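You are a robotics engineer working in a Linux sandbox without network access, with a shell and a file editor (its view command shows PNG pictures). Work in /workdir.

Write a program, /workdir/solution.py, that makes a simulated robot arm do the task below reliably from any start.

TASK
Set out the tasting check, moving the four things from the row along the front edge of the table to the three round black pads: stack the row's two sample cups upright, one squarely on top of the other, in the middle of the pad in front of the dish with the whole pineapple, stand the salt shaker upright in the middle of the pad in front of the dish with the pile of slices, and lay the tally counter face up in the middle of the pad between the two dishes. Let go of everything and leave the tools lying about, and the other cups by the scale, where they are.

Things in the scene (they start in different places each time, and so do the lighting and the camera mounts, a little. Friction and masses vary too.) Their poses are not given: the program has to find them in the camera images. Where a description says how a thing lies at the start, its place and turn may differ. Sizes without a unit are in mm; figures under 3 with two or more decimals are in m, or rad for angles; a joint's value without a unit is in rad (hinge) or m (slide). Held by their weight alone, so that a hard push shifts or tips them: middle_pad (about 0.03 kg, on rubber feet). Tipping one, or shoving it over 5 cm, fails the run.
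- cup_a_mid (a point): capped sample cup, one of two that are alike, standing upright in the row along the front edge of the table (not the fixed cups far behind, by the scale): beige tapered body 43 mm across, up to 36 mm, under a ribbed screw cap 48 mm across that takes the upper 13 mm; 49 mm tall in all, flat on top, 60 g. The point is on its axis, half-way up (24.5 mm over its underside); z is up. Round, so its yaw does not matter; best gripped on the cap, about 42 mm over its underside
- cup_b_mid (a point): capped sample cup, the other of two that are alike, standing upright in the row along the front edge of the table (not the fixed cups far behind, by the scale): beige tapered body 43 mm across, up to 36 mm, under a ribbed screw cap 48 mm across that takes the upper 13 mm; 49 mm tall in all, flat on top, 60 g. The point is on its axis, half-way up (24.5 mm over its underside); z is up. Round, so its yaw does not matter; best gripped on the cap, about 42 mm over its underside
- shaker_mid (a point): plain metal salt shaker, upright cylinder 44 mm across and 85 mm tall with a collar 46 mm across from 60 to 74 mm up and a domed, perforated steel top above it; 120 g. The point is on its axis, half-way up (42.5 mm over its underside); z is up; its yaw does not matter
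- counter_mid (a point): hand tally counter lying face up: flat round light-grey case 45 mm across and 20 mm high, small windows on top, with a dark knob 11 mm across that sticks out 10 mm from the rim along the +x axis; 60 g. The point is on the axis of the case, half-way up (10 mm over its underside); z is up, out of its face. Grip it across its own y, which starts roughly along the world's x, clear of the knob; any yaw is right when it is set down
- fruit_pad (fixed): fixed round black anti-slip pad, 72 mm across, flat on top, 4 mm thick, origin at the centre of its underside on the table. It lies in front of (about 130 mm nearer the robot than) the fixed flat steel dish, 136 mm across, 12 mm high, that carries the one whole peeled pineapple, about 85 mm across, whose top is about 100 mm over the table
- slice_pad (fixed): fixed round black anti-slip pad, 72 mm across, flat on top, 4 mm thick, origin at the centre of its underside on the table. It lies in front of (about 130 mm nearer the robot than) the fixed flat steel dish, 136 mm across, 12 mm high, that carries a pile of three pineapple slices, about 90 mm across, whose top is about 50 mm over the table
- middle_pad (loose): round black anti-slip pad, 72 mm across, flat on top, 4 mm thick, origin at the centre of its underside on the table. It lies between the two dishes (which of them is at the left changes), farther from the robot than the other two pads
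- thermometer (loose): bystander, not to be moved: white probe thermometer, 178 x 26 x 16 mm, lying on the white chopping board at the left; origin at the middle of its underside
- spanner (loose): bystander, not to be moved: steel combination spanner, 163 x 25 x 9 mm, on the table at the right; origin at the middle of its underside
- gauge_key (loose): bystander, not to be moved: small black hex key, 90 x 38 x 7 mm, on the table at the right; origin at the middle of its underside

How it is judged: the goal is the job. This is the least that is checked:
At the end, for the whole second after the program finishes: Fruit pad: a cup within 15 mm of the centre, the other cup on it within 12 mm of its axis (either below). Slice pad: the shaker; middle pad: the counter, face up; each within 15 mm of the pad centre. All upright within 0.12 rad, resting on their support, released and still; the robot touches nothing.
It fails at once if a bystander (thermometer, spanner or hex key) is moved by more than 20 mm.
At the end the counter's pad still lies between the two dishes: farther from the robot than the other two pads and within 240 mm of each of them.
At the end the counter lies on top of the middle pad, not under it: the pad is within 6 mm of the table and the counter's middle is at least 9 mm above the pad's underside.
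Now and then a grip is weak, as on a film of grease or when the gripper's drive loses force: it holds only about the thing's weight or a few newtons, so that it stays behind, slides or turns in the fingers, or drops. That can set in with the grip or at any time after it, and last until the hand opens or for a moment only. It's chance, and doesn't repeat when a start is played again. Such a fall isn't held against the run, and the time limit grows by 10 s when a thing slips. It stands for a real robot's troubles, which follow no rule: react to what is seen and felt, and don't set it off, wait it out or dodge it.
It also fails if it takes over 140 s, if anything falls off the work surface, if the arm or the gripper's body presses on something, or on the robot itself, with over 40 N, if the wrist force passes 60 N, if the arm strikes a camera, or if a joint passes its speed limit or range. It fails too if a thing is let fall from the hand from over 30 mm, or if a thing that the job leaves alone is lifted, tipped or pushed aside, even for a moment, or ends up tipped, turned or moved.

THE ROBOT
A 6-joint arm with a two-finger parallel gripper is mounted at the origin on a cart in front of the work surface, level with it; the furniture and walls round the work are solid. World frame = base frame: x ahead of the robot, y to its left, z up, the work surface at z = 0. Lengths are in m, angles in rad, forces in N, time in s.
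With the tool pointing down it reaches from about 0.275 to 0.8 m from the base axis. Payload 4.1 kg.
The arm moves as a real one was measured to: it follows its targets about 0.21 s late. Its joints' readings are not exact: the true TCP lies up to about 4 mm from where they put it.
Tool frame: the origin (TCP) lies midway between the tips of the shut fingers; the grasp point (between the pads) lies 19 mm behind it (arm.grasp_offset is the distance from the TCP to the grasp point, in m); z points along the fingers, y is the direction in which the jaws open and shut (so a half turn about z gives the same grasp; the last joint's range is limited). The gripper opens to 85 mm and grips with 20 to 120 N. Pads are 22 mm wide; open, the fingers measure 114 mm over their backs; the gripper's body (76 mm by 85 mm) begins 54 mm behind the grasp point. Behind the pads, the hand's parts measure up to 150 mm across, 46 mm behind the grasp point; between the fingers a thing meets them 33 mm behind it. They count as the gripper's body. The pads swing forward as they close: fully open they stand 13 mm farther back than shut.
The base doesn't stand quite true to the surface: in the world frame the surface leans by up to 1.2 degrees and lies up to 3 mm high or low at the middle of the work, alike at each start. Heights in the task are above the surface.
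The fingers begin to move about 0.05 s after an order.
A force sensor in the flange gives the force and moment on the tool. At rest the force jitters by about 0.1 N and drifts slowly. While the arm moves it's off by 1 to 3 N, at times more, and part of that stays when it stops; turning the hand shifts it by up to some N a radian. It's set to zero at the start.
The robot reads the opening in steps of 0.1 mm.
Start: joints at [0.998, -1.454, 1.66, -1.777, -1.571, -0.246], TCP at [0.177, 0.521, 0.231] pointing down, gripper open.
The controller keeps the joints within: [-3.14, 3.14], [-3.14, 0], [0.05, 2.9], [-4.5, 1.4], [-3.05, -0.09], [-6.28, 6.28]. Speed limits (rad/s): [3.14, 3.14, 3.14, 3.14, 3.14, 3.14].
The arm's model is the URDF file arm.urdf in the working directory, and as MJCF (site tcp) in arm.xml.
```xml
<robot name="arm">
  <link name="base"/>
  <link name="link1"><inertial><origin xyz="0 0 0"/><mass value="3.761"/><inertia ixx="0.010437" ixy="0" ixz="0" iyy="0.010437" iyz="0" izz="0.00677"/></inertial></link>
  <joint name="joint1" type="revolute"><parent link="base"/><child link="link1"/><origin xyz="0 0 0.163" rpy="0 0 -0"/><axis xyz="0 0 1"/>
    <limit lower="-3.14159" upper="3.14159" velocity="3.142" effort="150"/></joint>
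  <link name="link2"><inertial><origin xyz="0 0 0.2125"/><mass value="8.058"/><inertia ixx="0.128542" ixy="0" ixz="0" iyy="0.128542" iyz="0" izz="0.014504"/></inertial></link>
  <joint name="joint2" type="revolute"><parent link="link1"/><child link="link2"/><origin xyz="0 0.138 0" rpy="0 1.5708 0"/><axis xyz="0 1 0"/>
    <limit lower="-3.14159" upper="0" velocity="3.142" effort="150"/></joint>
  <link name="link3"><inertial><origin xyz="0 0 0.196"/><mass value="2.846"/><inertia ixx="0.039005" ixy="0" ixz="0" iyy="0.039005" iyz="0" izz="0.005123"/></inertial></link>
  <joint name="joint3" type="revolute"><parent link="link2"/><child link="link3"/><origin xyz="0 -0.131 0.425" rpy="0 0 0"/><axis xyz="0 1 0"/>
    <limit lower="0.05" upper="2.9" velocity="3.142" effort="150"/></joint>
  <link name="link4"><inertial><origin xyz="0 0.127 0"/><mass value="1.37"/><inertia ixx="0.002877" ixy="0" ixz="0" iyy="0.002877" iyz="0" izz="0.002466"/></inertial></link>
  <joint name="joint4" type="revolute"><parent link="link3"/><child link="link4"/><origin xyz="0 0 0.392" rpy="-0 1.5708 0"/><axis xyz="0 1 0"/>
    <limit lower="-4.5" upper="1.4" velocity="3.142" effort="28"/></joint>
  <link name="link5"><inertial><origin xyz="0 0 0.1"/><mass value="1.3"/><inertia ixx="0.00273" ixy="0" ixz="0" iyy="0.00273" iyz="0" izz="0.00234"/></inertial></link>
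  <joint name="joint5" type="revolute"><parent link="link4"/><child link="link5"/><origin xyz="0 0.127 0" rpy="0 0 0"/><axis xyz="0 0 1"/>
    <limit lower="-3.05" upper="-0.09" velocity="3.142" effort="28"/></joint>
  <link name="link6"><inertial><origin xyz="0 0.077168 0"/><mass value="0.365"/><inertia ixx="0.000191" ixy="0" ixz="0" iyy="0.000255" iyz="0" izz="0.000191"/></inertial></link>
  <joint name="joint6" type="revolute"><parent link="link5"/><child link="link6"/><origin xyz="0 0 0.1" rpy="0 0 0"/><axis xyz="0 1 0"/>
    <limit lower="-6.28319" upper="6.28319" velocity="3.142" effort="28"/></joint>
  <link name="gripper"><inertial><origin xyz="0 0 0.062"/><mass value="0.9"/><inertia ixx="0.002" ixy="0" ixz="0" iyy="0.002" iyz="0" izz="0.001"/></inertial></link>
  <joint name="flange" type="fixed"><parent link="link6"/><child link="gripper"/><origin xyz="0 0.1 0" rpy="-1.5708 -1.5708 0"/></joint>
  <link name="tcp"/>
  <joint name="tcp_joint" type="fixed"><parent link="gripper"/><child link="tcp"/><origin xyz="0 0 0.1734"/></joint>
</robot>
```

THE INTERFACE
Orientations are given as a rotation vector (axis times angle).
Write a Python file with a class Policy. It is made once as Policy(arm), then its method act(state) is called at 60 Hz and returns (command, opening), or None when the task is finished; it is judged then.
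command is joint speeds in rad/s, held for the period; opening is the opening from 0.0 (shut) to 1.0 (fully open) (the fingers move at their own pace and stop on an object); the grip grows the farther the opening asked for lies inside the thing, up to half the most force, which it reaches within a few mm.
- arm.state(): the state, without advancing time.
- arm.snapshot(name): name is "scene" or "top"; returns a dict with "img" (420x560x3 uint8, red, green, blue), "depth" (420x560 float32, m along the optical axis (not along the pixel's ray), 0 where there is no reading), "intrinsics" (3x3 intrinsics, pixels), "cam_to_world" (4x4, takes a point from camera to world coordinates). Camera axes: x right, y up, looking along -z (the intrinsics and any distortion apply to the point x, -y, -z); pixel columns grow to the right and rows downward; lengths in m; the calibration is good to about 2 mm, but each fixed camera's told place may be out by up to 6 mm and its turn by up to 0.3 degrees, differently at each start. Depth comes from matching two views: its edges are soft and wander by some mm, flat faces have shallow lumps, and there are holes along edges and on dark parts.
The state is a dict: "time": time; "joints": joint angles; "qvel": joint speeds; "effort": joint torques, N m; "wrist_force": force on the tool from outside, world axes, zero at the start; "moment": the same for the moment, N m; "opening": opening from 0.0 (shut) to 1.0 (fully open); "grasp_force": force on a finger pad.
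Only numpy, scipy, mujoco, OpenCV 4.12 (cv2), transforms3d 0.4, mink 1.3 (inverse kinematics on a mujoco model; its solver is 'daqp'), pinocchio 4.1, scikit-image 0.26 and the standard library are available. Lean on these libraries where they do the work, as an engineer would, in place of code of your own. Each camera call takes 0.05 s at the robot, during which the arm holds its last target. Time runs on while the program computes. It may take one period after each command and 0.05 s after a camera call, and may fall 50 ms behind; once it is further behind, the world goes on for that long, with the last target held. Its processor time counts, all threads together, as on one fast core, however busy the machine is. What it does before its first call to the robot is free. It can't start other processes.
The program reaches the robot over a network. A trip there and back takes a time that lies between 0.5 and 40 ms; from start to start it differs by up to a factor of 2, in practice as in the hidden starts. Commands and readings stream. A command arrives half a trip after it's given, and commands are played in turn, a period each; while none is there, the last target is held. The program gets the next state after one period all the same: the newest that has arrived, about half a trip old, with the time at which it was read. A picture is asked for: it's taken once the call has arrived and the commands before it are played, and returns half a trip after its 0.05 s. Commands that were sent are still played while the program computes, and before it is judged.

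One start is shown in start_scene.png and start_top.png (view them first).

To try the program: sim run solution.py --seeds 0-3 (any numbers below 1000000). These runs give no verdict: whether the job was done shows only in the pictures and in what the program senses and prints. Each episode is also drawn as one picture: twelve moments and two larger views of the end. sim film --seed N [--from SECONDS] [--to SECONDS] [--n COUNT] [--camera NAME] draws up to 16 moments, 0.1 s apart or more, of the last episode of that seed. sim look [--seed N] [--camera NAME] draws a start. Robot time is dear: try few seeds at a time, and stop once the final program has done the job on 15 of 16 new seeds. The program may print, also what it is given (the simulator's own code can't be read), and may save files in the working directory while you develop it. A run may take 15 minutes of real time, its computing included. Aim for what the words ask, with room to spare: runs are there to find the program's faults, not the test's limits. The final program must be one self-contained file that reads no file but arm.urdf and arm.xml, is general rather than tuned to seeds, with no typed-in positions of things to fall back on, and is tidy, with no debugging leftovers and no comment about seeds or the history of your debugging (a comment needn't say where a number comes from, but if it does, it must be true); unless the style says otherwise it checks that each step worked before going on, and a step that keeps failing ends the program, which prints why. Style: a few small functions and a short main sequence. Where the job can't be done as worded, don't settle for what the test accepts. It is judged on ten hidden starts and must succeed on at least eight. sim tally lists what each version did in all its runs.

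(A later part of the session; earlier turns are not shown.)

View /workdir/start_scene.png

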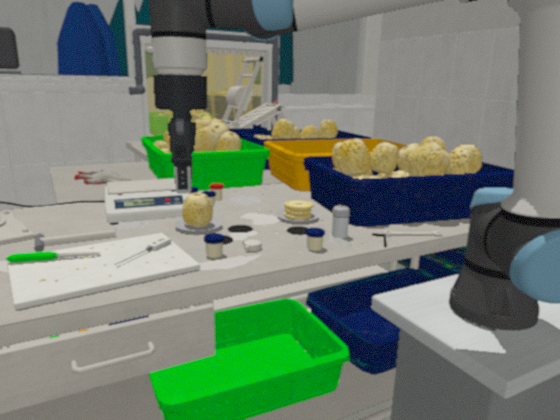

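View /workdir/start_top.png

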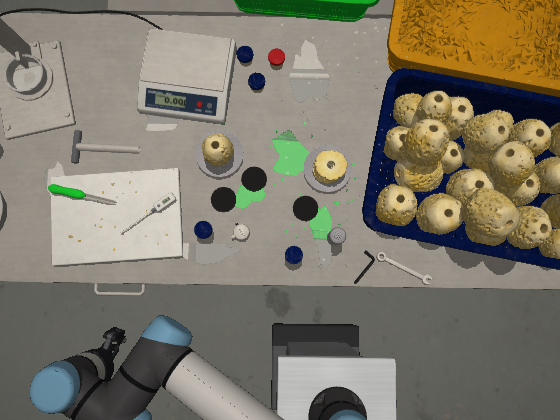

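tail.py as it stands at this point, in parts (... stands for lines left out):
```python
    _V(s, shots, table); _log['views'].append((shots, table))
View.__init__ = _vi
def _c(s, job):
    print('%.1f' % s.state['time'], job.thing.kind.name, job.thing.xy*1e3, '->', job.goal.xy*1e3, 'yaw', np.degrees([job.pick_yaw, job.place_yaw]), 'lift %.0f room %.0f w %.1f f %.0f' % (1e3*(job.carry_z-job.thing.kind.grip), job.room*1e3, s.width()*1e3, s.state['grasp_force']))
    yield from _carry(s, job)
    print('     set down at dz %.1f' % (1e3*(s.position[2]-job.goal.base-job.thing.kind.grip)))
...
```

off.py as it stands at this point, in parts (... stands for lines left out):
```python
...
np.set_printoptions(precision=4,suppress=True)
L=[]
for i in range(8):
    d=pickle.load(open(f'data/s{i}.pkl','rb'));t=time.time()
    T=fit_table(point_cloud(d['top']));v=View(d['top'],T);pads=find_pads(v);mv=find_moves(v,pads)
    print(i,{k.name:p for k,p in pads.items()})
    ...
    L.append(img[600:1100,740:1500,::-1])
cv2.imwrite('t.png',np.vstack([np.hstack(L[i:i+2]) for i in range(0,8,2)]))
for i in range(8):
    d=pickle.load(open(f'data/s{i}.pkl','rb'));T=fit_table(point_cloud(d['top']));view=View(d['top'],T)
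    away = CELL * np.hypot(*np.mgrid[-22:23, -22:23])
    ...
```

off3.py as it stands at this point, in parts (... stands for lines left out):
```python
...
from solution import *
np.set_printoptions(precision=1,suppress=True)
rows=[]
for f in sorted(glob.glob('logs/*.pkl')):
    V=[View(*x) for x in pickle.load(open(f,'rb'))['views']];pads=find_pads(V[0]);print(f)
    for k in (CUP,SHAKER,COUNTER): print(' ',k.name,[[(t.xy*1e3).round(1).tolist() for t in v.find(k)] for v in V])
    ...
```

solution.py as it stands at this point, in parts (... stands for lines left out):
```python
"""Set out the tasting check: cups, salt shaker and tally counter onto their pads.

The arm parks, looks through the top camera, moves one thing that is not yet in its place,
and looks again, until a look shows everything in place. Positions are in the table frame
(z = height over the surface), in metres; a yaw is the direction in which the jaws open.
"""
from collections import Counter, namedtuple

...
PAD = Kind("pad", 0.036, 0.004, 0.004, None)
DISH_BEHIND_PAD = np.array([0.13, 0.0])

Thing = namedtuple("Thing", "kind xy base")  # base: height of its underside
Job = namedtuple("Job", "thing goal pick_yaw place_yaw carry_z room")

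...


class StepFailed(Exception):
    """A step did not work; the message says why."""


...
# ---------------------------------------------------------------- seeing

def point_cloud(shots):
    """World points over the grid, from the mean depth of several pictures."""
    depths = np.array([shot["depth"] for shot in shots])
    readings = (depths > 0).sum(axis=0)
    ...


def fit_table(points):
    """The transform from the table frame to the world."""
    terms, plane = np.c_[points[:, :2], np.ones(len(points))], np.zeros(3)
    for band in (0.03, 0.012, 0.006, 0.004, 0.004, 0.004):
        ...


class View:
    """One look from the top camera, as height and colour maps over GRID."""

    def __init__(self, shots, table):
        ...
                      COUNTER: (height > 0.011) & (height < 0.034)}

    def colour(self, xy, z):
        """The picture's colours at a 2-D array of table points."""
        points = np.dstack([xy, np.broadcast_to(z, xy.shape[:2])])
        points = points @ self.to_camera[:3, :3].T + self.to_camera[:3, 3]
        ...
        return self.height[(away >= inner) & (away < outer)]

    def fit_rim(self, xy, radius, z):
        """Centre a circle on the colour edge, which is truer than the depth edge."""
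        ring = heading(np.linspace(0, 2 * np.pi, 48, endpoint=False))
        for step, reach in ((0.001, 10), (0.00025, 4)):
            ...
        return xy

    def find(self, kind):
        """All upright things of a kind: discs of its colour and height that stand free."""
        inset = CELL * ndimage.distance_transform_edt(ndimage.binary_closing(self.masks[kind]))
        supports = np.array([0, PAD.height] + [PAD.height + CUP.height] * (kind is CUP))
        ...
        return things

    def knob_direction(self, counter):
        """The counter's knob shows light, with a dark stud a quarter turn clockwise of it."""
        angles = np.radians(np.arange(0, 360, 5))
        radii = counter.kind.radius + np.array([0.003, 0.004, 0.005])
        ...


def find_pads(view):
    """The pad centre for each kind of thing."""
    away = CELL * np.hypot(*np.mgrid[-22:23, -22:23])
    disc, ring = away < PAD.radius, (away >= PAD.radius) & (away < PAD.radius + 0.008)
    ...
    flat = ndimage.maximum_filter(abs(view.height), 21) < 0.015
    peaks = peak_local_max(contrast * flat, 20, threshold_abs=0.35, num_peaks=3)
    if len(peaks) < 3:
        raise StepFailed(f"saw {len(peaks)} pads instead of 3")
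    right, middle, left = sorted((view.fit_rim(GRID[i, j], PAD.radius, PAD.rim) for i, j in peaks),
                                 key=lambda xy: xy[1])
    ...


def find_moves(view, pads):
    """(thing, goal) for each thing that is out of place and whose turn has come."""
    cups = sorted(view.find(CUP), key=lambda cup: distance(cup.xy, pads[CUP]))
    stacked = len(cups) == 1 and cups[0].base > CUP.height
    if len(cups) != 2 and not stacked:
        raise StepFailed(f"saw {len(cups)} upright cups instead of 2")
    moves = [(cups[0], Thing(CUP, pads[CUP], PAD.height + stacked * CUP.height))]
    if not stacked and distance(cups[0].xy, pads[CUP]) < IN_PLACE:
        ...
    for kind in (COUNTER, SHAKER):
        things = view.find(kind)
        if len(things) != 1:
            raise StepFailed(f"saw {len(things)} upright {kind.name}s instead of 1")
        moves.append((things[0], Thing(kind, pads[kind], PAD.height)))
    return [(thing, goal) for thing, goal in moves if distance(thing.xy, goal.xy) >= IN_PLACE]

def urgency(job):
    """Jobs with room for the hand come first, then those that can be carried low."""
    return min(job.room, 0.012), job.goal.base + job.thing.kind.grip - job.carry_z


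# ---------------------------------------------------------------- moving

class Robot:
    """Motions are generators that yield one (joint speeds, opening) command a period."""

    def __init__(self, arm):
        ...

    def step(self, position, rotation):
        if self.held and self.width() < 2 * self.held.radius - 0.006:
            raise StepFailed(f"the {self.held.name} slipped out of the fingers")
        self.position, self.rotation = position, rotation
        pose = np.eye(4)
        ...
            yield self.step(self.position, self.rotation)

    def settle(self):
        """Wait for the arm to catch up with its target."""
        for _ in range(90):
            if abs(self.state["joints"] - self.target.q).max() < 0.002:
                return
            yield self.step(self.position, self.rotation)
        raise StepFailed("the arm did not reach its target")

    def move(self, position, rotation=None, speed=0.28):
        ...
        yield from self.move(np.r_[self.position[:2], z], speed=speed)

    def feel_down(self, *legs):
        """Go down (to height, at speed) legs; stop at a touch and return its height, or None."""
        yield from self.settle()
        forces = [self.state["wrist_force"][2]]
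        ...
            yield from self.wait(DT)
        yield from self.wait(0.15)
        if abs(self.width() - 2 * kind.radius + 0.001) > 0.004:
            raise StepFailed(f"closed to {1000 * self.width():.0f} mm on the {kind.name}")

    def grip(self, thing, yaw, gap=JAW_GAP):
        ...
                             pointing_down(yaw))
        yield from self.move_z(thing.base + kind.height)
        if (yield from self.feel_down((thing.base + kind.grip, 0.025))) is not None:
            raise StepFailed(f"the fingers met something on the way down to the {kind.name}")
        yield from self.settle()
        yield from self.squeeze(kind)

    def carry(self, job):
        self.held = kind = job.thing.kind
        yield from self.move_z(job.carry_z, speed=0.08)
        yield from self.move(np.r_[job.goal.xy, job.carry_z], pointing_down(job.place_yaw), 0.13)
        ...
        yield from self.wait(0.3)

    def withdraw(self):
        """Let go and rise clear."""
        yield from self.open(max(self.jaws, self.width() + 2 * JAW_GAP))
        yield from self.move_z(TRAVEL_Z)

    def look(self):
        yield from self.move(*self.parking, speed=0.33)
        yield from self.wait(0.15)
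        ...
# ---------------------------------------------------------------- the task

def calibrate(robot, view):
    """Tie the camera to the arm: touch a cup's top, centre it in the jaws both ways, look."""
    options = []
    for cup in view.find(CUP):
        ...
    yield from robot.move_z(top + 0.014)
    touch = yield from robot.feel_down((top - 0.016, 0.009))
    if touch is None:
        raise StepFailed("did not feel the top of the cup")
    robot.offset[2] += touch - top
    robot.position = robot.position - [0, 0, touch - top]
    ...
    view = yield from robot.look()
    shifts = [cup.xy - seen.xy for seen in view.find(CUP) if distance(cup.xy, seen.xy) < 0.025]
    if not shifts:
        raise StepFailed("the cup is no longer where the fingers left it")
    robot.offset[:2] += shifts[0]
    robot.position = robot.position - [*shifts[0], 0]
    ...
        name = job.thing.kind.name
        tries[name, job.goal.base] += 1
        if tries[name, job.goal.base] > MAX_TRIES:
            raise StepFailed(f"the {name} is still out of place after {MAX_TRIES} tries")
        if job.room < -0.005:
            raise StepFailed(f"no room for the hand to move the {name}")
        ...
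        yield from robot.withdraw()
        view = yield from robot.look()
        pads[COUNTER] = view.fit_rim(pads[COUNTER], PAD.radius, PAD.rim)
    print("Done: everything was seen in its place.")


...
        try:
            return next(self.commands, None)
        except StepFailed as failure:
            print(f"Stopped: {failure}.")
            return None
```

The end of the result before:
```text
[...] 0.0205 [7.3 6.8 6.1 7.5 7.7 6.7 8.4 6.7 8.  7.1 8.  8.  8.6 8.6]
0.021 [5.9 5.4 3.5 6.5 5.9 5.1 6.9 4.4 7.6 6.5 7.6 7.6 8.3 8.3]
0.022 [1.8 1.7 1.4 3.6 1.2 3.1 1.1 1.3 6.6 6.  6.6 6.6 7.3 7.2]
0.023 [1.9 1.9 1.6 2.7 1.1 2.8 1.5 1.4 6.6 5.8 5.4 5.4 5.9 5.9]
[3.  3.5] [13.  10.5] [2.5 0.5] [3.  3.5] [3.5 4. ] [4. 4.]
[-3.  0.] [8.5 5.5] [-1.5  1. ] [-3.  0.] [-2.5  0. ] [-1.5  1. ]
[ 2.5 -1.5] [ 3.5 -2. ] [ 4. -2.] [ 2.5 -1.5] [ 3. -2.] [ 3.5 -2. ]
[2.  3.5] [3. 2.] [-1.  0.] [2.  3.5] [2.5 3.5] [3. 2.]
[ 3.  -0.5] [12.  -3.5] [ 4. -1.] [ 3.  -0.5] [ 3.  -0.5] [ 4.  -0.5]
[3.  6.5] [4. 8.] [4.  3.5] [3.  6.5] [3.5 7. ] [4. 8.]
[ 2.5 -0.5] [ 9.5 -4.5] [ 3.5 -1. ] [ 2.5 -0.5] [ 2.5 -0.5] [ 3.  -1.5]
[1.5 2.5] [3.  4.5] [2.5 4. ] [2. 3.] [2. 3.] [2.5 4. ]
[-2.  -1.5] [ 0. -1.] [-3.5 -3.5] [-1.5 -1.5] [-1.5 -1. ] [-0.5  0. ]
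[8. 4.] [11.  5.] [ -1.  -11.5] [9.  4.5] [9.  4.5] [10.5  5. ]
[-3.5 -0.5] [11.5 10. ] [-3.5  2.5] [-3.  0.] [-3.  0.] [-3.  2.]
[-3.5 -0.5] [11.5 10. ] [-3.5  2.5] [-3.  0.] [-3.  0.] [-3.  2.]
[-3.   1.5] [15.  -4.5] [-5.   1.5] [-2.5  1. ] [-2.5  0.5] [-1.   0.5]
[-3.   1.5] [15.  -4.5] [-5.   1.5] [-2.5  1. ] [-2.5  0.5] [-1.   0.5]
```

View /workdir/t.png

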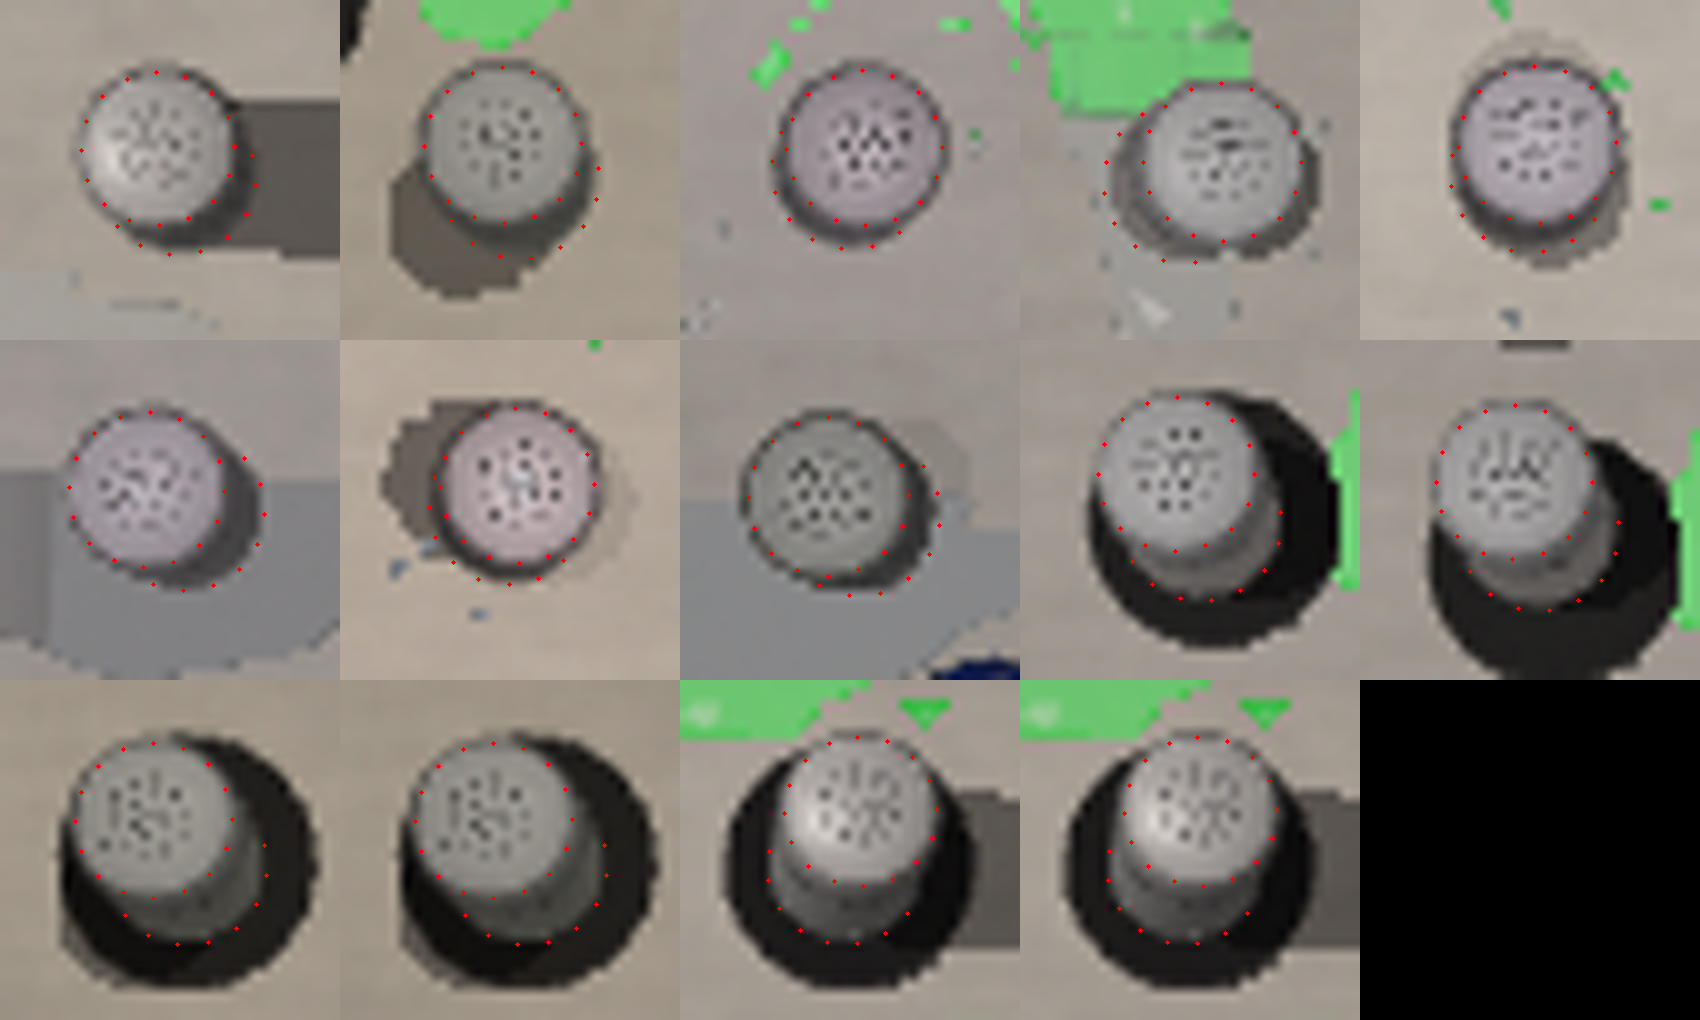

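```bash
cd /workdir; cat > solution.py <<'E'
"""Set out the tasting check: cups, salt shaker and tally counter onto their pads.

The arm parks, looks through the top camera, moves one thing that is not yet in its place,
and looks again, until a look shows everything in place. Positions are in the table frame
(z = height over the surface), in metres; a yaw is the direction in which the jaws open.
"""
from collections import Counter, namedtuple

import cv2
import mink
import mujoco
import numpy as np
from scipy import ndimage
from scipy.spatial import cKDTree
from scipy.spatial.distance import cdist
from scipy.spatial.transform import Rotation
from skimage.feature import peak_local_max

# The round edge that shows from above; bright: lighter inside than outside.
Rim = namedtuple("Rim", "radius z bright")
# grip: height of the TCP over the underside; lift: room kept under the thing while it is
# carried, a little more than it can slide in the fingers.
Kind = namedtuple("Kind", "name radius height grip lift rim")
CUP = Kind("cup", 0.024, 0.049, 0.023, 0.030, Rim(0.024, 0.049, False))
SHAKER = Kind("shaker", 0.023, 0.085, 0.048, 0.034, Rim(0.0195, 0.076, True))
COUNTER = Kind("counter", 0.0225, 0.020, 0.0035, 0.022, Rim(0.021, 0.020, True))
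PAD = Rim(0.036, 0.004, False)
DISH_BEHIND_PAD = np.array([0.13, 0.0])

Thing = namedtuple("Thing", "kind xy base")  # base: height of its underside
# poses: rows of TCP x, y, z, yaw; free: at which of them the thing could be put down.
Route = namedtuple("Route", "poses free cost")
Job = namedtuple("Job", "thing goal route room")

DT = 1 / 60
STROKE = 0.085
JAW_GAP = 0.011  # between each open jaw and the thing
FIRM_GRIP = 35.0  # N on a pad; a sound grip gives about 60
TRAVEL_Z = 0.15  # of the empty hand
IN_PLACE = 0.006
MAX_TRIES = 4
YAWS = np.radians(np.arange(-90, 90, 5))
CELL = 0.002
GRID = np.stack(np.meshgrid(np.arange(0.26, 0.84, CELL), np.arange(-0.3, 0.6, CELL),
                            indexing="ij"), axis=-1)  # the table within reach


class StepFailed(Exception):
    """A step did not work; the message says why."""


def distance(a, b):
    return np.linalg.norm(np.subtract(a, b), axis=-1)


def heading(angle):
    return np.stack([np.cos(angle), np.sin(angle)], axis=-1)


def pointing_down(yaw):
    return Rotation.from_euler("xz", [np.pi, yaw + np.pi / 2])


def minimum_jerk(seconds):
    """The share of a move that is done after each period."""
    t = np.linspace(0, 1, round(max(seconds, 0.45) / DT) + 1)[1:]
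    return t ** 3 * (10 - 15 * t + 6 * t * t)


# ---------------------------------------------------------------- seeing

def point_cloud(shots):
    """World points over the grid, from the mean depth of several pictures."""
    depths = np.array([shot["depth"] for shot in shots])
    readings = (depths > 0).sum(axis=0)
    v, u = np.nonzero(readings)
    depth = depths.sum(axis=0)[v, u] / readings[v, u]
    k, pose = shots[0]["intrinsics"], shots[0]["cam_to_world"]
    rays = np.c_[(u - k[0, 2]) / k[0, 0], (k[1, 2] - v) / k[1, 1], -np.ones(len(u))]
    points = (rays * depth[:, None]) @ pose[:3, :3].T + pose[:3, 3]
    low, high = [*GRID[0, 0] - 0.01, -1.0], [*GRID[-1, -1] + 0.01, 0.3]
    return points[np.all((points > low) & (points < high), axis=1)]


def fit_table(points):
    """The transform from the table frame to the world."""
    terms, plane = np.c_[points[:, :2], np.ones(len(points))], np.zeros(3)
    for band in (0.03, 0.012, 0.006, 0.004, 0.004, 0.004):
        near = abs(terms @ plane - points[:, 2]) < band
        plane = np.linalg.lstsq(terms[near], points[near, 2], rcond=None)[0]
    table = np.eye(4)
    table[:3, :3] = Rotation.align_vectors([[*-plane[:2], 1]], [[0, 0, 1]])[0].as_matrix()
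    table[2, 3] = plane[2]
    return table


class View:
    """One look from the top camera, as height and colour maps over GRID."""

    def __init__(self, shots, table):
        self.image = np.mean([shot["img"] for shot in shots], axis=0, dtype=np.float32)
        self.intrinsics = shots[0]["intrinsics"]
        self.to_camera = np.linalg.inv(shots[0]["cam_to_world"]) @ table
        points = (point_cloud(shots) - table[:3, 3]) @ table[:3, :3]
        nearest = cKDTree(points[:, :2]).query(GRID)[1]
        self.height = height = ndimage.median_filter(points[nearest, 2], 3)
        rgb = self.colour(GRID, height)
        red, green, blue = np.moveaxis(rgb, 2, 0)
        navy = (blue > red + 15) & (blue > 1.25 * green)
        self.light = rgb.mean(axis=2)
        self.masks = {CUP: navy & (height > 0.03),
                      SHAKER: ~navy & (height > 0.06),
                      COUNTER: (height > 0.011) & (height < 0.034)}

    def colour(self, xy, z):
        """The picture's colours at a 2-D array of table points."""
        points = np.dstack([xy, np.broadcast_to(z, xy.shape[:2])])
        points = points @ self.to_camera[:3, :3].T + self.to_camera[:3, 3]
        k = self.intrinsics
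        pixels = points[..., :2] / points[..., 2:] * [-k[0, 0], k[1, 1]] + k[:2, 2]
        return cv2.remap(self.image, pixels.astype(np.float32), None, cv2.INTER_LINEAR)

    def heights(self, xy, inner, outer):
        away = distance(GRID, xy)
        return self.height[(away >= inner) & (away < outer)]

    def fit_rim(self, xy, rim, base=0.0):
        """Centre a circle on the colour edge, which is truer than the depth edge."""
        ring = heading(np.linspace(0, 2 * np.pi, 48, endpoint=False))
        for step, reach in ((0.001, 13), (0.00025, 4)):
            centres = xy + step * np.mgrid[-reach:reach + 1, -reach:reach + 1].reshape(2, -1).T
            inside, outside = (self.colour(centres[:, None] + ring * radius, base + rim.z)
                               for radius in (rim.radius - 0.0015, rim.radius + 0.0015))
            edge = np.sqrt(distance(inside, outside))
            if rim.bright:
                edge *= np.sign((inside - outside).sum(axis=2))
            xy = centres[edge.mean(axis=1).argmax()]
        return xy

    def find(self, kind):
        """All upright things of a kind: discs of its colour and height that stand free."""
        inset = CELL * ndimage.distance_transform_edt(ndimage.binary_closing(self.masks[kind]))
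        supports = np.array([0, PAD.z] + [PAD.z + CUP.height] * (kind is CUP))
        things = []
        for i, j in peak_local_max(inset, int(kind.radius / CELL), 0.55 * kind.radius):
            xy = GRID[i, j]
            top = np.median(self.heights(xy, 0, 0.012))
            base = supports[abs(supports + kind.height - top).argmin()]
            around = self.heights(xy, kind.radius + 0.012, kind.radius + 0.02)
            typical, high = np.percentile(around, [50, 75])
            free = typical < 0.009 and high < top - 0.45 * kind.height
            if free and abs(base + kind.height - top) < 0.008:
                things.append(Thing(kind, self.fit_rim(xy, kind.rim, base), base))
        return things

    def knob_direction(self, counter):
        """The counter's knob shows light, with a dark stud a quarter turn clockwise of it."""
        angles = np.radians(np.arange(0, 360, 5))
        radii = counter.kind.radius + np.array([0.003, 0.004, 0.005])
        ring = counter.xy + radii[:, None, None] * heading(angles)
        light = self.colour(ring, counter.base + 0.012).mean(axis=(0, 2))
        light -= ndimage.median_filter(light, 13, mode="wrap")
        score = light - np.roll(light, len(angles) // 4)
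        return angles[ndimage.uniform_filter1d(score, 3, mode="wrap").argmax()]

    def obstacles(self, moved):
        """Places and heights of all that stands on the table, but for the thing to be moved."""
        own = distance(GRID, moved.xy) < moved.kind.radius + 0.015
        height = np.where(own, np.minimum(self.height, moved.base), self.height)[::2, ::2]
        return GRID[::2, ::2][height > 0.009], height[height > 0.009]


def find_pads(view):
    """The pad centre for each kind of thing."""
    away = CELL * np.hypot(*np.mgrid[-22:23, -22:23])
    disc, ring = away < PAD.radius, (away >= PAD.radius) & (away < PAD.radius + 0.008)
    contrast = cv2.filter2D(np.log(view.light + 10), -1, ring / ring.sum() - disc / disc.sum())
    flat = ndimage.maximum_filter(abs(view.height), 21) < 0.015
    peaks = peak_local_max(contrast * flat, 20, threshold_abs=0.35, num_peaks=3)
    if len(peaks) < 3:
        raise StepFailed(f"saw {len(peaks)} pads instead of 3")
    right, middle, left = sorted((view.fit_rim(GRID[i, j], PAD) for i, j in peaks),
                                 key=lambda xy: xy[1])
    slices, fruit = sorted((right, left), key=lambda xy: np.percentile(
        view.heights(xy + DISH_BEHIND_PAD, 0, 0.06), 90))
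    return {CUP: fruit, SHAKER: slices, COUNTER: middle}


def find_moves(view, pads):
    """(thing, goal) for each thing that is out of place and whose turn has come."""
    cups = sorted(view.find(CUP), key=lambda cup: distance(cup.xy, pads[CUP]))
    stacked = len(cups) == 1 and cups[0].base > CUP.height
    if len(cups) != 2 and not stacked:
        raise StepFailed(f"saw {len(cups)} upright cups instead of 2")
    moves = [(cups[0], Thing(CUP, pads[CUP], PAD.z + stacked * CUP.height))]
    if not stacked and distance(cups[0].xy, pads[CUP]) < IN_PLACE:
        moves = [(cups[1], Thing(CUP, (cups[0].xy + pads[CUP]) / 2, PAD.z + CUP.height))]
    for kind in (COUNTER, SHAKER):
        things = view.find(kind)
        if len(things) != 1:
            raise StepFailed(f"saw {len(things)} upright {kind.name}s instead of 1")
        moves.append((things[0], Thing(kind, pads[kind], PAD.z)))
    return [(thing, goal) for thing, goal in moves if distance(thing.xy, goal.xy) >= IN_PLACE]


# ---------------------------------------------------------------- planning

def hand_gaps(places, xy, yaws, reach):
    """For each part of the hand: its underside over the TCP, and its gaps [pose, place]."""
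    relative = places - np.reshape(xy, (-1, 1, 2))
    along, across = (abs((relative * heading(yaws + turn)[:, None]).sum(axis=2))
                     for turn in (0, np.pi / 2))
    fingers, links, body = (reach + 0.015, 0.014, -0.008), (0.075, 0.02, 0.03), (0.043, 0.038, 0.06)
    for half_length, half_width, underside in (fingers, links, body):
        yield underside, np.maximum(along - half_length, across - half_width)


def hand_room(obstacles, thing, yaws, gap=JAW_GAP):
    """For each yaw, the sideways room that the open hand has round a thing, up to 25 mm."""
    places, heights = obstacles
    z = thing.base + thing.kind.grip
    return np.min([gaps[:, heights > z + underside].min(axis=1, initial=0.025) for underside, gaps
                   in hand_gaps(places, thing.xy, yaws, thing.kind.radius + gap)], axis=0)


def best_yaw(obstacles, thing, yaws, preferred):
    room = hand_room(obstacles, thing, yaws)
    best = (room - 0.003 * abs(yaws - preferred)).argmax()
    return yaws[best], room[best]


def plan_route(obstacles, thing, goal, end_yaws, bow):
    """A way from thing to goal, bowed to one side, as low as the obstacles allow."""
    kind, t = thing.kind, np.linspace(0, 1, 30)[:, None]
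    way = goal.xy - thing.xy
    xy = thing.xy + t * way + 4 * t * (1 - t) * bow * np.array([-way[1], way[0]])
    yaws = np.linspace(*end_yaws, len(xy))
    near = cdist(obstacles[0], xy).min(axis=1) < 0.1
    places, heights = obstacles[0][near], obstacles[1][near]
    under = (heights * (cdist(xy, places) < kind.radius + 0.014)).max(axis=1, initial=PAD.z)
    z = under + kind.grip + kind.lift
    for underside, gaps in hand_gaps(places, xy, yaws, kind.radius):
        z = np.maximum(z, ((heights - underside) * (gaps < 0.01)).max(axis=1, initial=0))
    z = (z - 1.5 * np.maximum(cdist(xy, xy) - 0.015, 0)).max(axis=1)
    free = (under <= PAD.z) & (hand_room((places, heights), Thing(kind, xy, 0), yaws) > 0.004)
    towards_edge = min(thing.xy[0], goal.xy[0]) - xy[:, 0].min()
    detour = distance(xy[1:], xy[:-1]).sum() - distance(thing.xy, goal.xy)
    cost = z.max() - kind.grip - kind.lift + 0.15 * detour + 2 * towards_edge
    return Route(np.c_[xy, z, yaws], free, cost)


def plan_job(view, thing, goal):
    obstacles = view.obstacles(thing)
    yaws, preferred = YAWS, 0.0
    if thing.kind is COUNTER:
        preferred = view.knob_direction(thing) % np.pi - np.pi / 2
        yaws = preferred + np.radians(np.arange(-35, 36, 5))
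    pick_yaw, pick_room = best_yaw(obstacles, thing, yaws, preferred)
    place_yaw, place_room = best_yaw(obstacles, goal, YAWS, pick_yaw)
    routes = (plan_route(obstacles, thing, goal, (pick_yaw, place_yaw), bow)
              for bow in np.linspace(-0.4, 0.4, 9))
    return Job(thing, goal, min(routes, key=lambda route: route.cost), min(pick_room, place_room))


def choose_job(view, moves):
    """Jobs with room for the hand come first, then those with the lowest way."""
    job = max((plan_job(view, *move) for move in moves),
              key=lambda job: (min(job.room, 0.01), -job.route.cost))
    if job.room < -0.005:
        raise StepFailed(f"no room for the hand to move the {job.thing.kind.name}")
    return job


# ---------------------------------------------------------------- moving

class Robot:
    """Motions are generators that yield one (joint speeds, opening) command a period."""

    def __init__(self, arm):
        self.arm = arm
        model = mujoco.MjModel.from_xml_path("arm.xml")
        self.target = mink.Configuration(model)
        self.task = mink.FrameTask("tcp", "site", position_cost=1.0, orientation_cost=1.0)
        self.limits = [mink.ConfigurationLimit(model),
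                       mink.VelocityLimit(model, {f"joint{i}": 2.6 for i in range(1, 7)})]
        self.state = arm.state()
        self.target.update(self.state["joints"])
        self.table = fit_table(point_cloud(self.pictures()))
        self.offset = np.zeros(3)  # from a point as the camera sees it to where the arm finds it
        self.position, self.rotation = self.parking = self.tcp()
        self.jaws = STROKE
        self.held = None
        self.felt_weak = False

    def pictures(self):
        return [self.arm.snapshot("top") for _ in range(4)]

    def tcp(self):
        """Position and rotation of the TCP by the joints' readings."""
        joints = mink.Configuration(self.target.model, self.state["joints"])
        pose = joints.get_transform_frame_to_world("tcp", "site").as_matrix()
        pose = np.linalg.inv(self.table) @ pose
        return pose[:3, 3] - self.offset, Rotation.from_matrix(pose[:3, :3])

    def width(self):
        return self.state["opening"] * STROKE

    def correct_offset(self, error):
        self.offset = self.offset + error
        self.position = self.position - error

    def step(self, position, rotation):
        """The command that takes the target to a pose; also watches the grip."""
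        if self.held:
            self.felt_weak |= self.state["grasp_force"] < FIRM_GRIP
            if self.width() < 2 * self.held.radius - 0.007:
                raise StepFailed(f"the {self.held.name} slipped out of the fingers")
        self.position, self.rotation = position, rotation
        pose = np.eye(4)
        pose[:3, :3], pose[:3, 3] = rotation.as_matrix(), position + self.offset
        self.task.set_target(mink.SE3.from_matrix(self.table @ pose))
        speeds = mink.solve_ik(self.target, [self.task], DT, "daqp", 1e-8, limits=self.limits)
        self.target.integrate_inplace(speeds, DT)
        return speeds, self.jaws / STROKE

    def wait(self, seconds):
        for _ in range(round(seconds / DT)):
            yield self.step(self.position, self.rotation)

    def settle(self):
        """Wait for the arm to catch up with its target."""
        for _ in range(90):
            if abs(self.state["joints"] - self.target.q).max() < 0.002:
                return
            yield from self.wait(DT)
        raise StepFailed("the arm did not reach its target")

    def move(self, position, rotation, speed=0.28):
        start, first = self.position, self.rotation
        turn = (rotation * first.inv()).as_rotvec()
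        seconds = max(distance(position, start) / speed, np.linalg.norm(turn) / 1.1)
        for share in minimum_jerk(seconds):
            yield self.step(start + share * (position - start),
                            Rotation.from_rotvec(share * turn) * first)

    def move_z(self, z, speed=0.15):
        yield from self.move(np.r_[self.position[:2], z], self.rotation, speed)

    def follow(self, poses, free, speed):
        """Carry along poses. If the grip weakens, stop at the next free one and return False."""
        steps = distance(poses[1:, :3], poses[:-1, :3]) + speed * abs(np.diff(poses[:, 3]))
        along = np.r_[0, steps.cumsum()]
        for covered in along[-1] * minimum_jerk(along[-1] / speed):
            if self.felt_weak and np.interp(covered, along, free) == 1:
                return False
            *position, yaw = (np.interp(covered, along, column) for column in poses.T)
            yield self.step(np.array(position), pointing_down(yaw))
        return True

    def feel_down(self, *legs):
        """Go down (to height, at speed) legs; stop at a touch and return its height, or None."""
        yield from self.settle()
        forces = [self.state["wrist_force"][2]]
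        for z, speed in legs:
            while self.position[2] > z:
                yield self.step(self.position - [0, 0, speed * DT], self.rotation)
                forces.append(self.state["wrist_force"][2])
                if forces[-1] > np.median(forces[-60:]) + 3.5:
                    touch = self.tcp()[0][2]
                    yield self.step(np.r_[self.position[:2], touch + 0.0003], self.rotation)
                    return touch
        return None

    def grip(self, thing, yaw, gap=JAW_GAP):
        """Come down round a thing, close gently and check that it has the right width."""
        kind = thing.kind
        self.jaws = min(2 * (kind.radius + gap), STROKE)
        yield from self.move(np.r_[thing.xy, TRAVEL_Z], pointing_down(yaw))
        yield from self.move_z(thing.base + kind.height)
        if (yield from self.feel_down((thing.base + kind.grip, 0.025))) is not None:
            raise StepFailed(f"the fingers met something on the way down to the {kind.name}")
        yield from self.settle()
        while self.jaws > 2 * kind.radius - 0.01:
            self.jaws -= 0.04 * DT
            yield from self.wait(DT)
        yield from self.wait(0.15)
        if not -0.005 < self.width() - 2 * kind.radius < 0.003:
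            raise StepFailed(f"closed to {1000 * self.width():.0f} mm on the {kind.name}")

    def set_down(self, base):
        """Lower the held thing until it is felt to stand."""
        z = base + self.held.grip
        if self.position[2] > z + self.held.lift + 0.005:
            yield from self.move_z(z + self.held.lift, speed=0.08)
        if (yield from self.feel_down((z + 0.003, 0.016), (z - 0.008, 0.006))) is None:
            raise StepFailed(f"did not feel the {self.held.name} touch down")
        yield from self.wait(0.3)

    def carry(self, job):
        """Take the gripped thing to its goal, or put it down early if the grip weakens."""
        self.held, self.felt_weak = job.thing.kind, False
        poses, free, _ = job.route
        lift = np.array([[*self.position, poses[0, 3]], poses[0]])
        if not (yield from self.follow(lift, [True, True], 0.06)):
            yield from self.set_down(job.thing.base)
        elif not (yield from self.follow(poses, free, 0.12)):
            yield from self.set_down(PAD.z)
        else:
            yield from self.set_down(job.goal.base)
            return
        raise StepFailed(f"the grip on the {self.held.name} went weak, so it was put down")

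    def withdraw(self):
        """Let go and rise clear."""
        width = self.width()
        self.held, self.jaws = None, min(max(self.jaws, width + 2 * JAW_GAP), STROKE)
        yield from self.wait(0.3)
        yield from self.move_z(TRAVEL_Z)

    def look(self):
        if distance(self.position, self.parking[0]) > 0.02:
            yield from self.move(*self.parking, speed=0.33)
        yield from self.wait(0.15)
        return View(self.pictures(), self.table)


# ---------------------------------------------------------------- the task

def retried(step, *args):
    """Run a step until it works, or give up after MAX_TRIES."""
    for tries_left in reversed(range(MAX_TRIES)):
        try:
            return (yield from step(*args))
        except StepFailed as failure:
            if not tries_left:
                raise
            print(f"Trying again: {failure}.")


def look_for_pads(robot):
    return find_pads((yield from robot.look()))


def look_for_moves(robot, pads):
    view = yield from robot.look()
    pads[COUNTER] = view.fit_rim(pads[COUNTER], PAD)  # this pad is loose
    return view, find_moves(view, pads)


def roomiest_cup(view):
    """The cup, and two yaws at right angles, with the most room for the wide-open hand."""
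    options = []
    for cup in view.find(CUP):
        room = hand_room(view.obstacles(cup), cup, YAWS, gap=STROKE / 2 - CUP.radius)
        both_ways = np.minimum(*np.split(room, 2))
        options.append((both_ways.max(), YAWS[both_ways.argmax()], cup))
    if not options:
        raise StepFailed("saw no upright cup")
    _, yaw, cup = max(options, key=lambda option: option[0])
    return cup, (yaw + np.pi / 2, yaw)


def calibrate(robot):
    """Tie the camera to the arm: touch a cup's top, centre it in the jaws both ways, look."""
    cup, yaws = roomiest_cup((yield from robot.look()))
    top = cup.base + CUP.height
    robot.jaws = 0.0
    try:
        yield from robot.move(np.r_[cup.xy, TRAVEL_Z], pointing_down(yaws[0]))
        yield from robot.move_z(top + 0.015)
        touch = yield from robot.feel_down((top - 0.016, 0.009))
        if touch is None:
            raise StepFailed("did not feel the top of the cup")
        robot.correct_offset([0, 0, touch - top])
        for yaw in yaws:
            yield from robot.move_z(TRAVEL_Z)
            yield from robot.grip(cup, yaw, gap=STROKE)
            yield from robot.withdraw()
    except StepFailed:
        yield from robot.withdraw()
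        raise
    view = yield from robot.look()
    errors = [cup.xy - seen.xy for seen in view.find(CUP) if distance(cup.xy, seen.xy) < 0.025]
    if not errors:
        raise StepFailed("the cup is no longer where the fingers left it")
    robot.correct_offset([*errors[0], 0])


def do_job(robot, job):
    """One try at a job; the next look tells how it went."""
    try:
        yield from robot.grip(job.thing, job.route.poses[0, 3])
        yield from robot.carry(job)
    except StepFailed as failure:
        print(f"At {robot.state['time']:.0f} s: {failure}.")
    yield from robot.withdraw()


def set_out(robot):
    pads = yield from retried(look_for_pads, robot)
    yield from retried(calibrate, robot)
    tries = Counter()
    while True:
        view, moves = yield from retried(look_for_moves, robot, pads)
        if not moves:
            print("Done: everything was seen in its place.")
            return
        job = choose_job(view, moves)
        name = job.thing.kind.name
        tries[name, job.goal.base] += 1
        if tries[name, job.goal.base] > MAX_TRIES:
            raise StepFailed(f"the {name} is still out of place after {MAX_TRIES} tries")
        yield from do_job(robot, job)


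class Policy:
    def __init__(self, arm):
        self.robot = Robot(arm)
        self.commands = set_out(self.robot)

    def act(self, state):
        self.robot.state = state
        try:
            return next(self.commands, None)
        except StepFailed as failure:
            print(f"Stopped: {failure}.")
            return None
E
python - <<'E'
s=open('solution.py').read()
s=s.replace('''        yield from self.move_z(TRAVEL_Z)

    def look''','''        yield from self.move_z(TRAVEL_Z)

    def look''')
s=s.replace('''        for yaw in yaws:
            yield from robot.move_z(TRAVEL_Z)
''','''        yield from robot.move_z(TRAVEL_Z)
        for yaw in yaws:
''')
open('solution.py','w').write(s)
t=open('tail.py').read()
t=t.replace("np.degrees([job.pick_yaw, job.place_yaw])","np.degrees(job.route.poses[[0,-1],3])").replace("job.carry_z","job.route.poses[:,2].max()")
open('tail.py','w').write(t)
E
cat > off.py <<'E'
import pickle,time,numpy as np,glob
from solution import *
np.set_printoptions(precision=1,suppress=True)
L=[]
for i in range(8):
    d=pickle.load(open(f'data/s{i}.pkl','rb'));t=time.time()
    T=fit_table(point_cloud(d['top']));v=View(d['top'],T);pads=find_pads(v);mv=find_moves(v,pads)
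    img=np.ascontiguousarray(cv2.resize(v.colour(GRID,v.height).astype('u1'),None,fx=2,fy=2))
    for m in mv:
        j=plan_job(v,*m);P=j.route.poses;print(i,j.thing.kind.name,j.thing.xy*1e3,np.degrees(P[[0,-1],3]),'lift %.0f room %.0f cost %.3f'%(1e3*(P[:,2].max()-j.thing.kind.grip),j.room*1e3,j.route.cost), np.degrees(v.knob_direction(j.thing)) if j.thing.kind is COUNTER else '')
        for p,f in zip(P,j.route.free): cv2.circle(img,(int((p[1]+.3)*1e3),int((p[0]-.26)*1e3)),int((p[2]-j.thing.kind.grip)*60),(0,200,255) if f else (255,0,0),-1)
    print('  t',time.time()-t,roomiest_cup(v))
    L.append(img[50:520,200:760][::-1,::-1,::-1])
cv2.imwrite('t.png',np.vstack([np.hstack(L[i:i+4]) for i in range(0,8,4)]))
for f in sorted(glob.glob('logs/*.pkl')):
    V=[View(*x) for x in pickle.load(open(f,'rb'))['views']];pads=find_pads(V[0]);print(f)
    for k in (SHAKER,COUNTER): print(' ',k.name,[[((t.xy-pads[k])*1e3).round(1).tolist() for t in v.find(k)] for v in V])
    print('  windows',[round(float(v.light[distance(GRID,v.find(COUNTER)[0].xy)<.013].min()/np.median(v.light[distance(GRID,v.find(COUNTER)[0].xy)<.013])),2) for v in V],[round(np.degrees(v.knob_direction(v.find(COUNTER)[0]))) for v in V])
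E
python off.py
```

View /workdir/t.png

```text
0 cup [471.  166.3] [ 0. 35.] lift 34 room 25 cost 0.007 
0 counter [392.8 302.3] [-75.  10.] lift 66 room 23 cost 0.058 50.0
0 shaker [483.8 278. ] [0. 0.] lift 43 room 25 cost 0.009 
  t 0.8772602081298828 (Thing(kind=Kind(name='cup', radius=0.024, height=0.049, grip=0.023, lift=0.03, rim=Rim(radius=0.024, z=0.049, bright=False)), xy=array([0.5, 0.1]), base=np.float64(0.0)), (np.float64(0.0), np.float64(-1.5707963267948966)))
1 cup [528.5  27. ] [ 0. 15.] lift 41 room 25 cost 0.011 
1 counter [400.3 335.8] [ 15. -20.] lift 53 room 7 cost 0.038 105.00000000000001
1 shaker [511.8 266.8] [0. 0.] lift 47 room 25 cost 0.013 
  t 0.8210463523864746 (Thing(kind=Kind(name='cup', radius=0.024, height=0.049, grip=0.023, lift=0.03, rim=Rim(radius=0.024, z=0.049, bright=False)), xy=array([0.4, 0.2]), base=np.float64(0.0)), (np.float64(0.17453292519943298), np.float64(-1.3962634015954636)))
2 cup [485.  278.5] [ 0. 30.] lift 34 room 25 cost 0.004 
2 counter [463.3 352.3] [15. 65.] lift 63 room 3 cost 0.045 105.00000000000001
2 shaker [460.8 113. ] [0. 0.] lift 38 room 25 cost 0.004 
  t 0.921295166015625 (Thing(kind=Kind(name='cup', radius=0.024, height=0.049, grip=0.023, lift=0.03, rim=Rim(radius=0.024, z=0.049, bright=False)), xy=array([0.5, 0.3]), base=np.float64(0.0)), (np.float64(1.1344640137963142), np.float64(-0.4363323129985824)))
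3 cup [454.8 136. ] [  0. -40.] lift 34 room 21 cost 0.004 
3 counter [451.5 344.5] [-20. -20.] lift 26 room 25 cost 0.005 70.0
3 shaker [451.3  27.8] [0. 0.] lift 38 room 25 cost 0.009 
  t 0.7824950218200684 (Thing(kind=Kind(name='cup', radius=0.024, height=0.049, grip=0.023, lift=0.03, rim=Rim(radius=0.024, z=0.049, bright=False)), xy=array([0.5, 0.2]), base=np.float64(0.0)), (np.float64(0.43633231299858233), np.float64(-1.1344640137963142)))
4 cup [399.3 235. ] [  0. -30.] lift 34 room 25 cost 0.004 
4 counter [436.5 342.5] [-10.  15.] lift 26 room 18 cost 0.004 80.0
4 shaker [480.3 150.3] [0. 0.] lift 44 room 25 cost 0.010 
  t 0.8543310165405273 (Thing(kind=Kind(name='cup', radius=0.024, height=0.049, grip=0.023, lift=0.03, rim=Rim(radius=0.024, z=0.049, bright=False)), xy=array([0.4, 0.2]), base=np.float64(0.0)), (np.float64(0.0), np.float64(-1.5707963267948966)))
5 cup [477.5  38. ] [  0. -35.] lift 34 room 25 cost 0.004 
5 counter [449.5 122.3] [-10.  15.] lift 26 room 25 cost 0.004 80.0
5 shaker [442.5 351.8] [0. 0.] lift 38 room 25 cost 0.007 
  t 0.898423433303833 (Thing(kind=Kind(name='cup', radius=0.024, height=0.049, grip=0.023, lift=0.03, rim=Rim(radius=0.024, z=0.049, bright=False)), xy=array([0.4, 0.2]), base=np.float64(0.0)), (np.float64(0.6981317007977318), np.float64(-0.8726646259971648)))
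6 cup [472.8  42.3] [  0. -25.] lift 40 room 25 cost 0.010 
6 counter [463.3 304.8] [-25. -25.] lift 32 room 8 cost 0.010 65.0
6 shaker [427.5 139.5] [0. 0.] lift 38 room 25 cost 0.004 
  t 0.7599976062774658 (Thing(kind=Kind(name='cup', radius=0.024, height=0.049, grip=0.023, lift=0.03, rim=Rim(radius=0.024, z=0.049, bright=False)), xy=array([0.5, 0. ]), base=np.float64(0.0)), (np.float64(0.43633231299858233), np.float64(-1.1344640137963142)))
7 cup [384.  296.5] [-40. -50.] lift 34 room 25 cost 0.009 
7 counter [426.8 105.5] [-15.   0.] lift 26 room 19 cost 0.012 110.0
7 shaker [449.8 336.3] [-25. -25.] lift 38 room 25 cost 0.008 
  t 0.8189237117767334 (Thing(kind=Kind(name='cup', radius=0.024, height=0.049, grip=0.023, lift=0.03, rim=Rim(radius=0.024, z=0.049, bright=False)), xy=array([0.5, 0.1]), base=np.float64(0.0)), (np.float64(1.3089969389957472), np.float64(-0.2617993877991494)))
logs/5643_230.pkl
  shaker [[[-125.3, -285.8]], [[-125.3, -285.8]], [[0.2, 3.5]], [[0.2, 3.5]], [[0.2, 3.5]], [[0.2, 3.5]], [[8.5, 4.8]]]
  counter [[[-180.8, 179.0]], [[-180.8, 179.0]], [[-180.8, 179.0]], [[-180.8, 179.0]], [[-180.8, 179.0], [96.8, 412.5]], [[-1.0, 1.0]], [[-1.0, 1.0]]]
  windows [0.75, 0.75, 0.74, 0.74, 0.74, 0.78, 0.77] [70, 70, 70, 70, 70, 70, 70]
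logs/5718_1143.pkl
  shaker [[[-53.3, -77.3]], [[-53.3, -77.3]], [[-51.3, -77.3]], [[-0.8, 0.5]], [[-0.8, 0.5]], [[-0.8, 0.5]], [[-0.8, 0.5]]]
  counter [[[-217.8, 121.0]], [[-217.8, 121.0]], [[-217.8, 121.0]], [[-217.8, 121.0]], [[-0.8, -3.0]], [[0.0, -3.0]], [[-0.8, -3.0]]]
  windows [0.76, 0.77, 0.76, 0.76, 0.7, 0.7, 0.7] [105, 105, 105, 105, 105, 105, 105]
logs/5748_3695.pkl
  shaker [[[-132.0, 178.0]], [[-132.0, 178.0]], [[0.7, 2.3]], [[0.7, 2.3]], [[0.7, 2.3]], [[0.7, 2.3]]]
  counter [[[-273.3, 72.8]], [[-273.3, 72.8]], [[-273.3, 72.8], [64.8, 352.0]], [[-273.3, 72.8]], [[1.5, -2.3]], [[1.5, -2.3]]]
  windows [0.74, 0.74, 0.75, 0.74, 0.74, 0.74] [50, 50, 50, 50, 100, 100]
```

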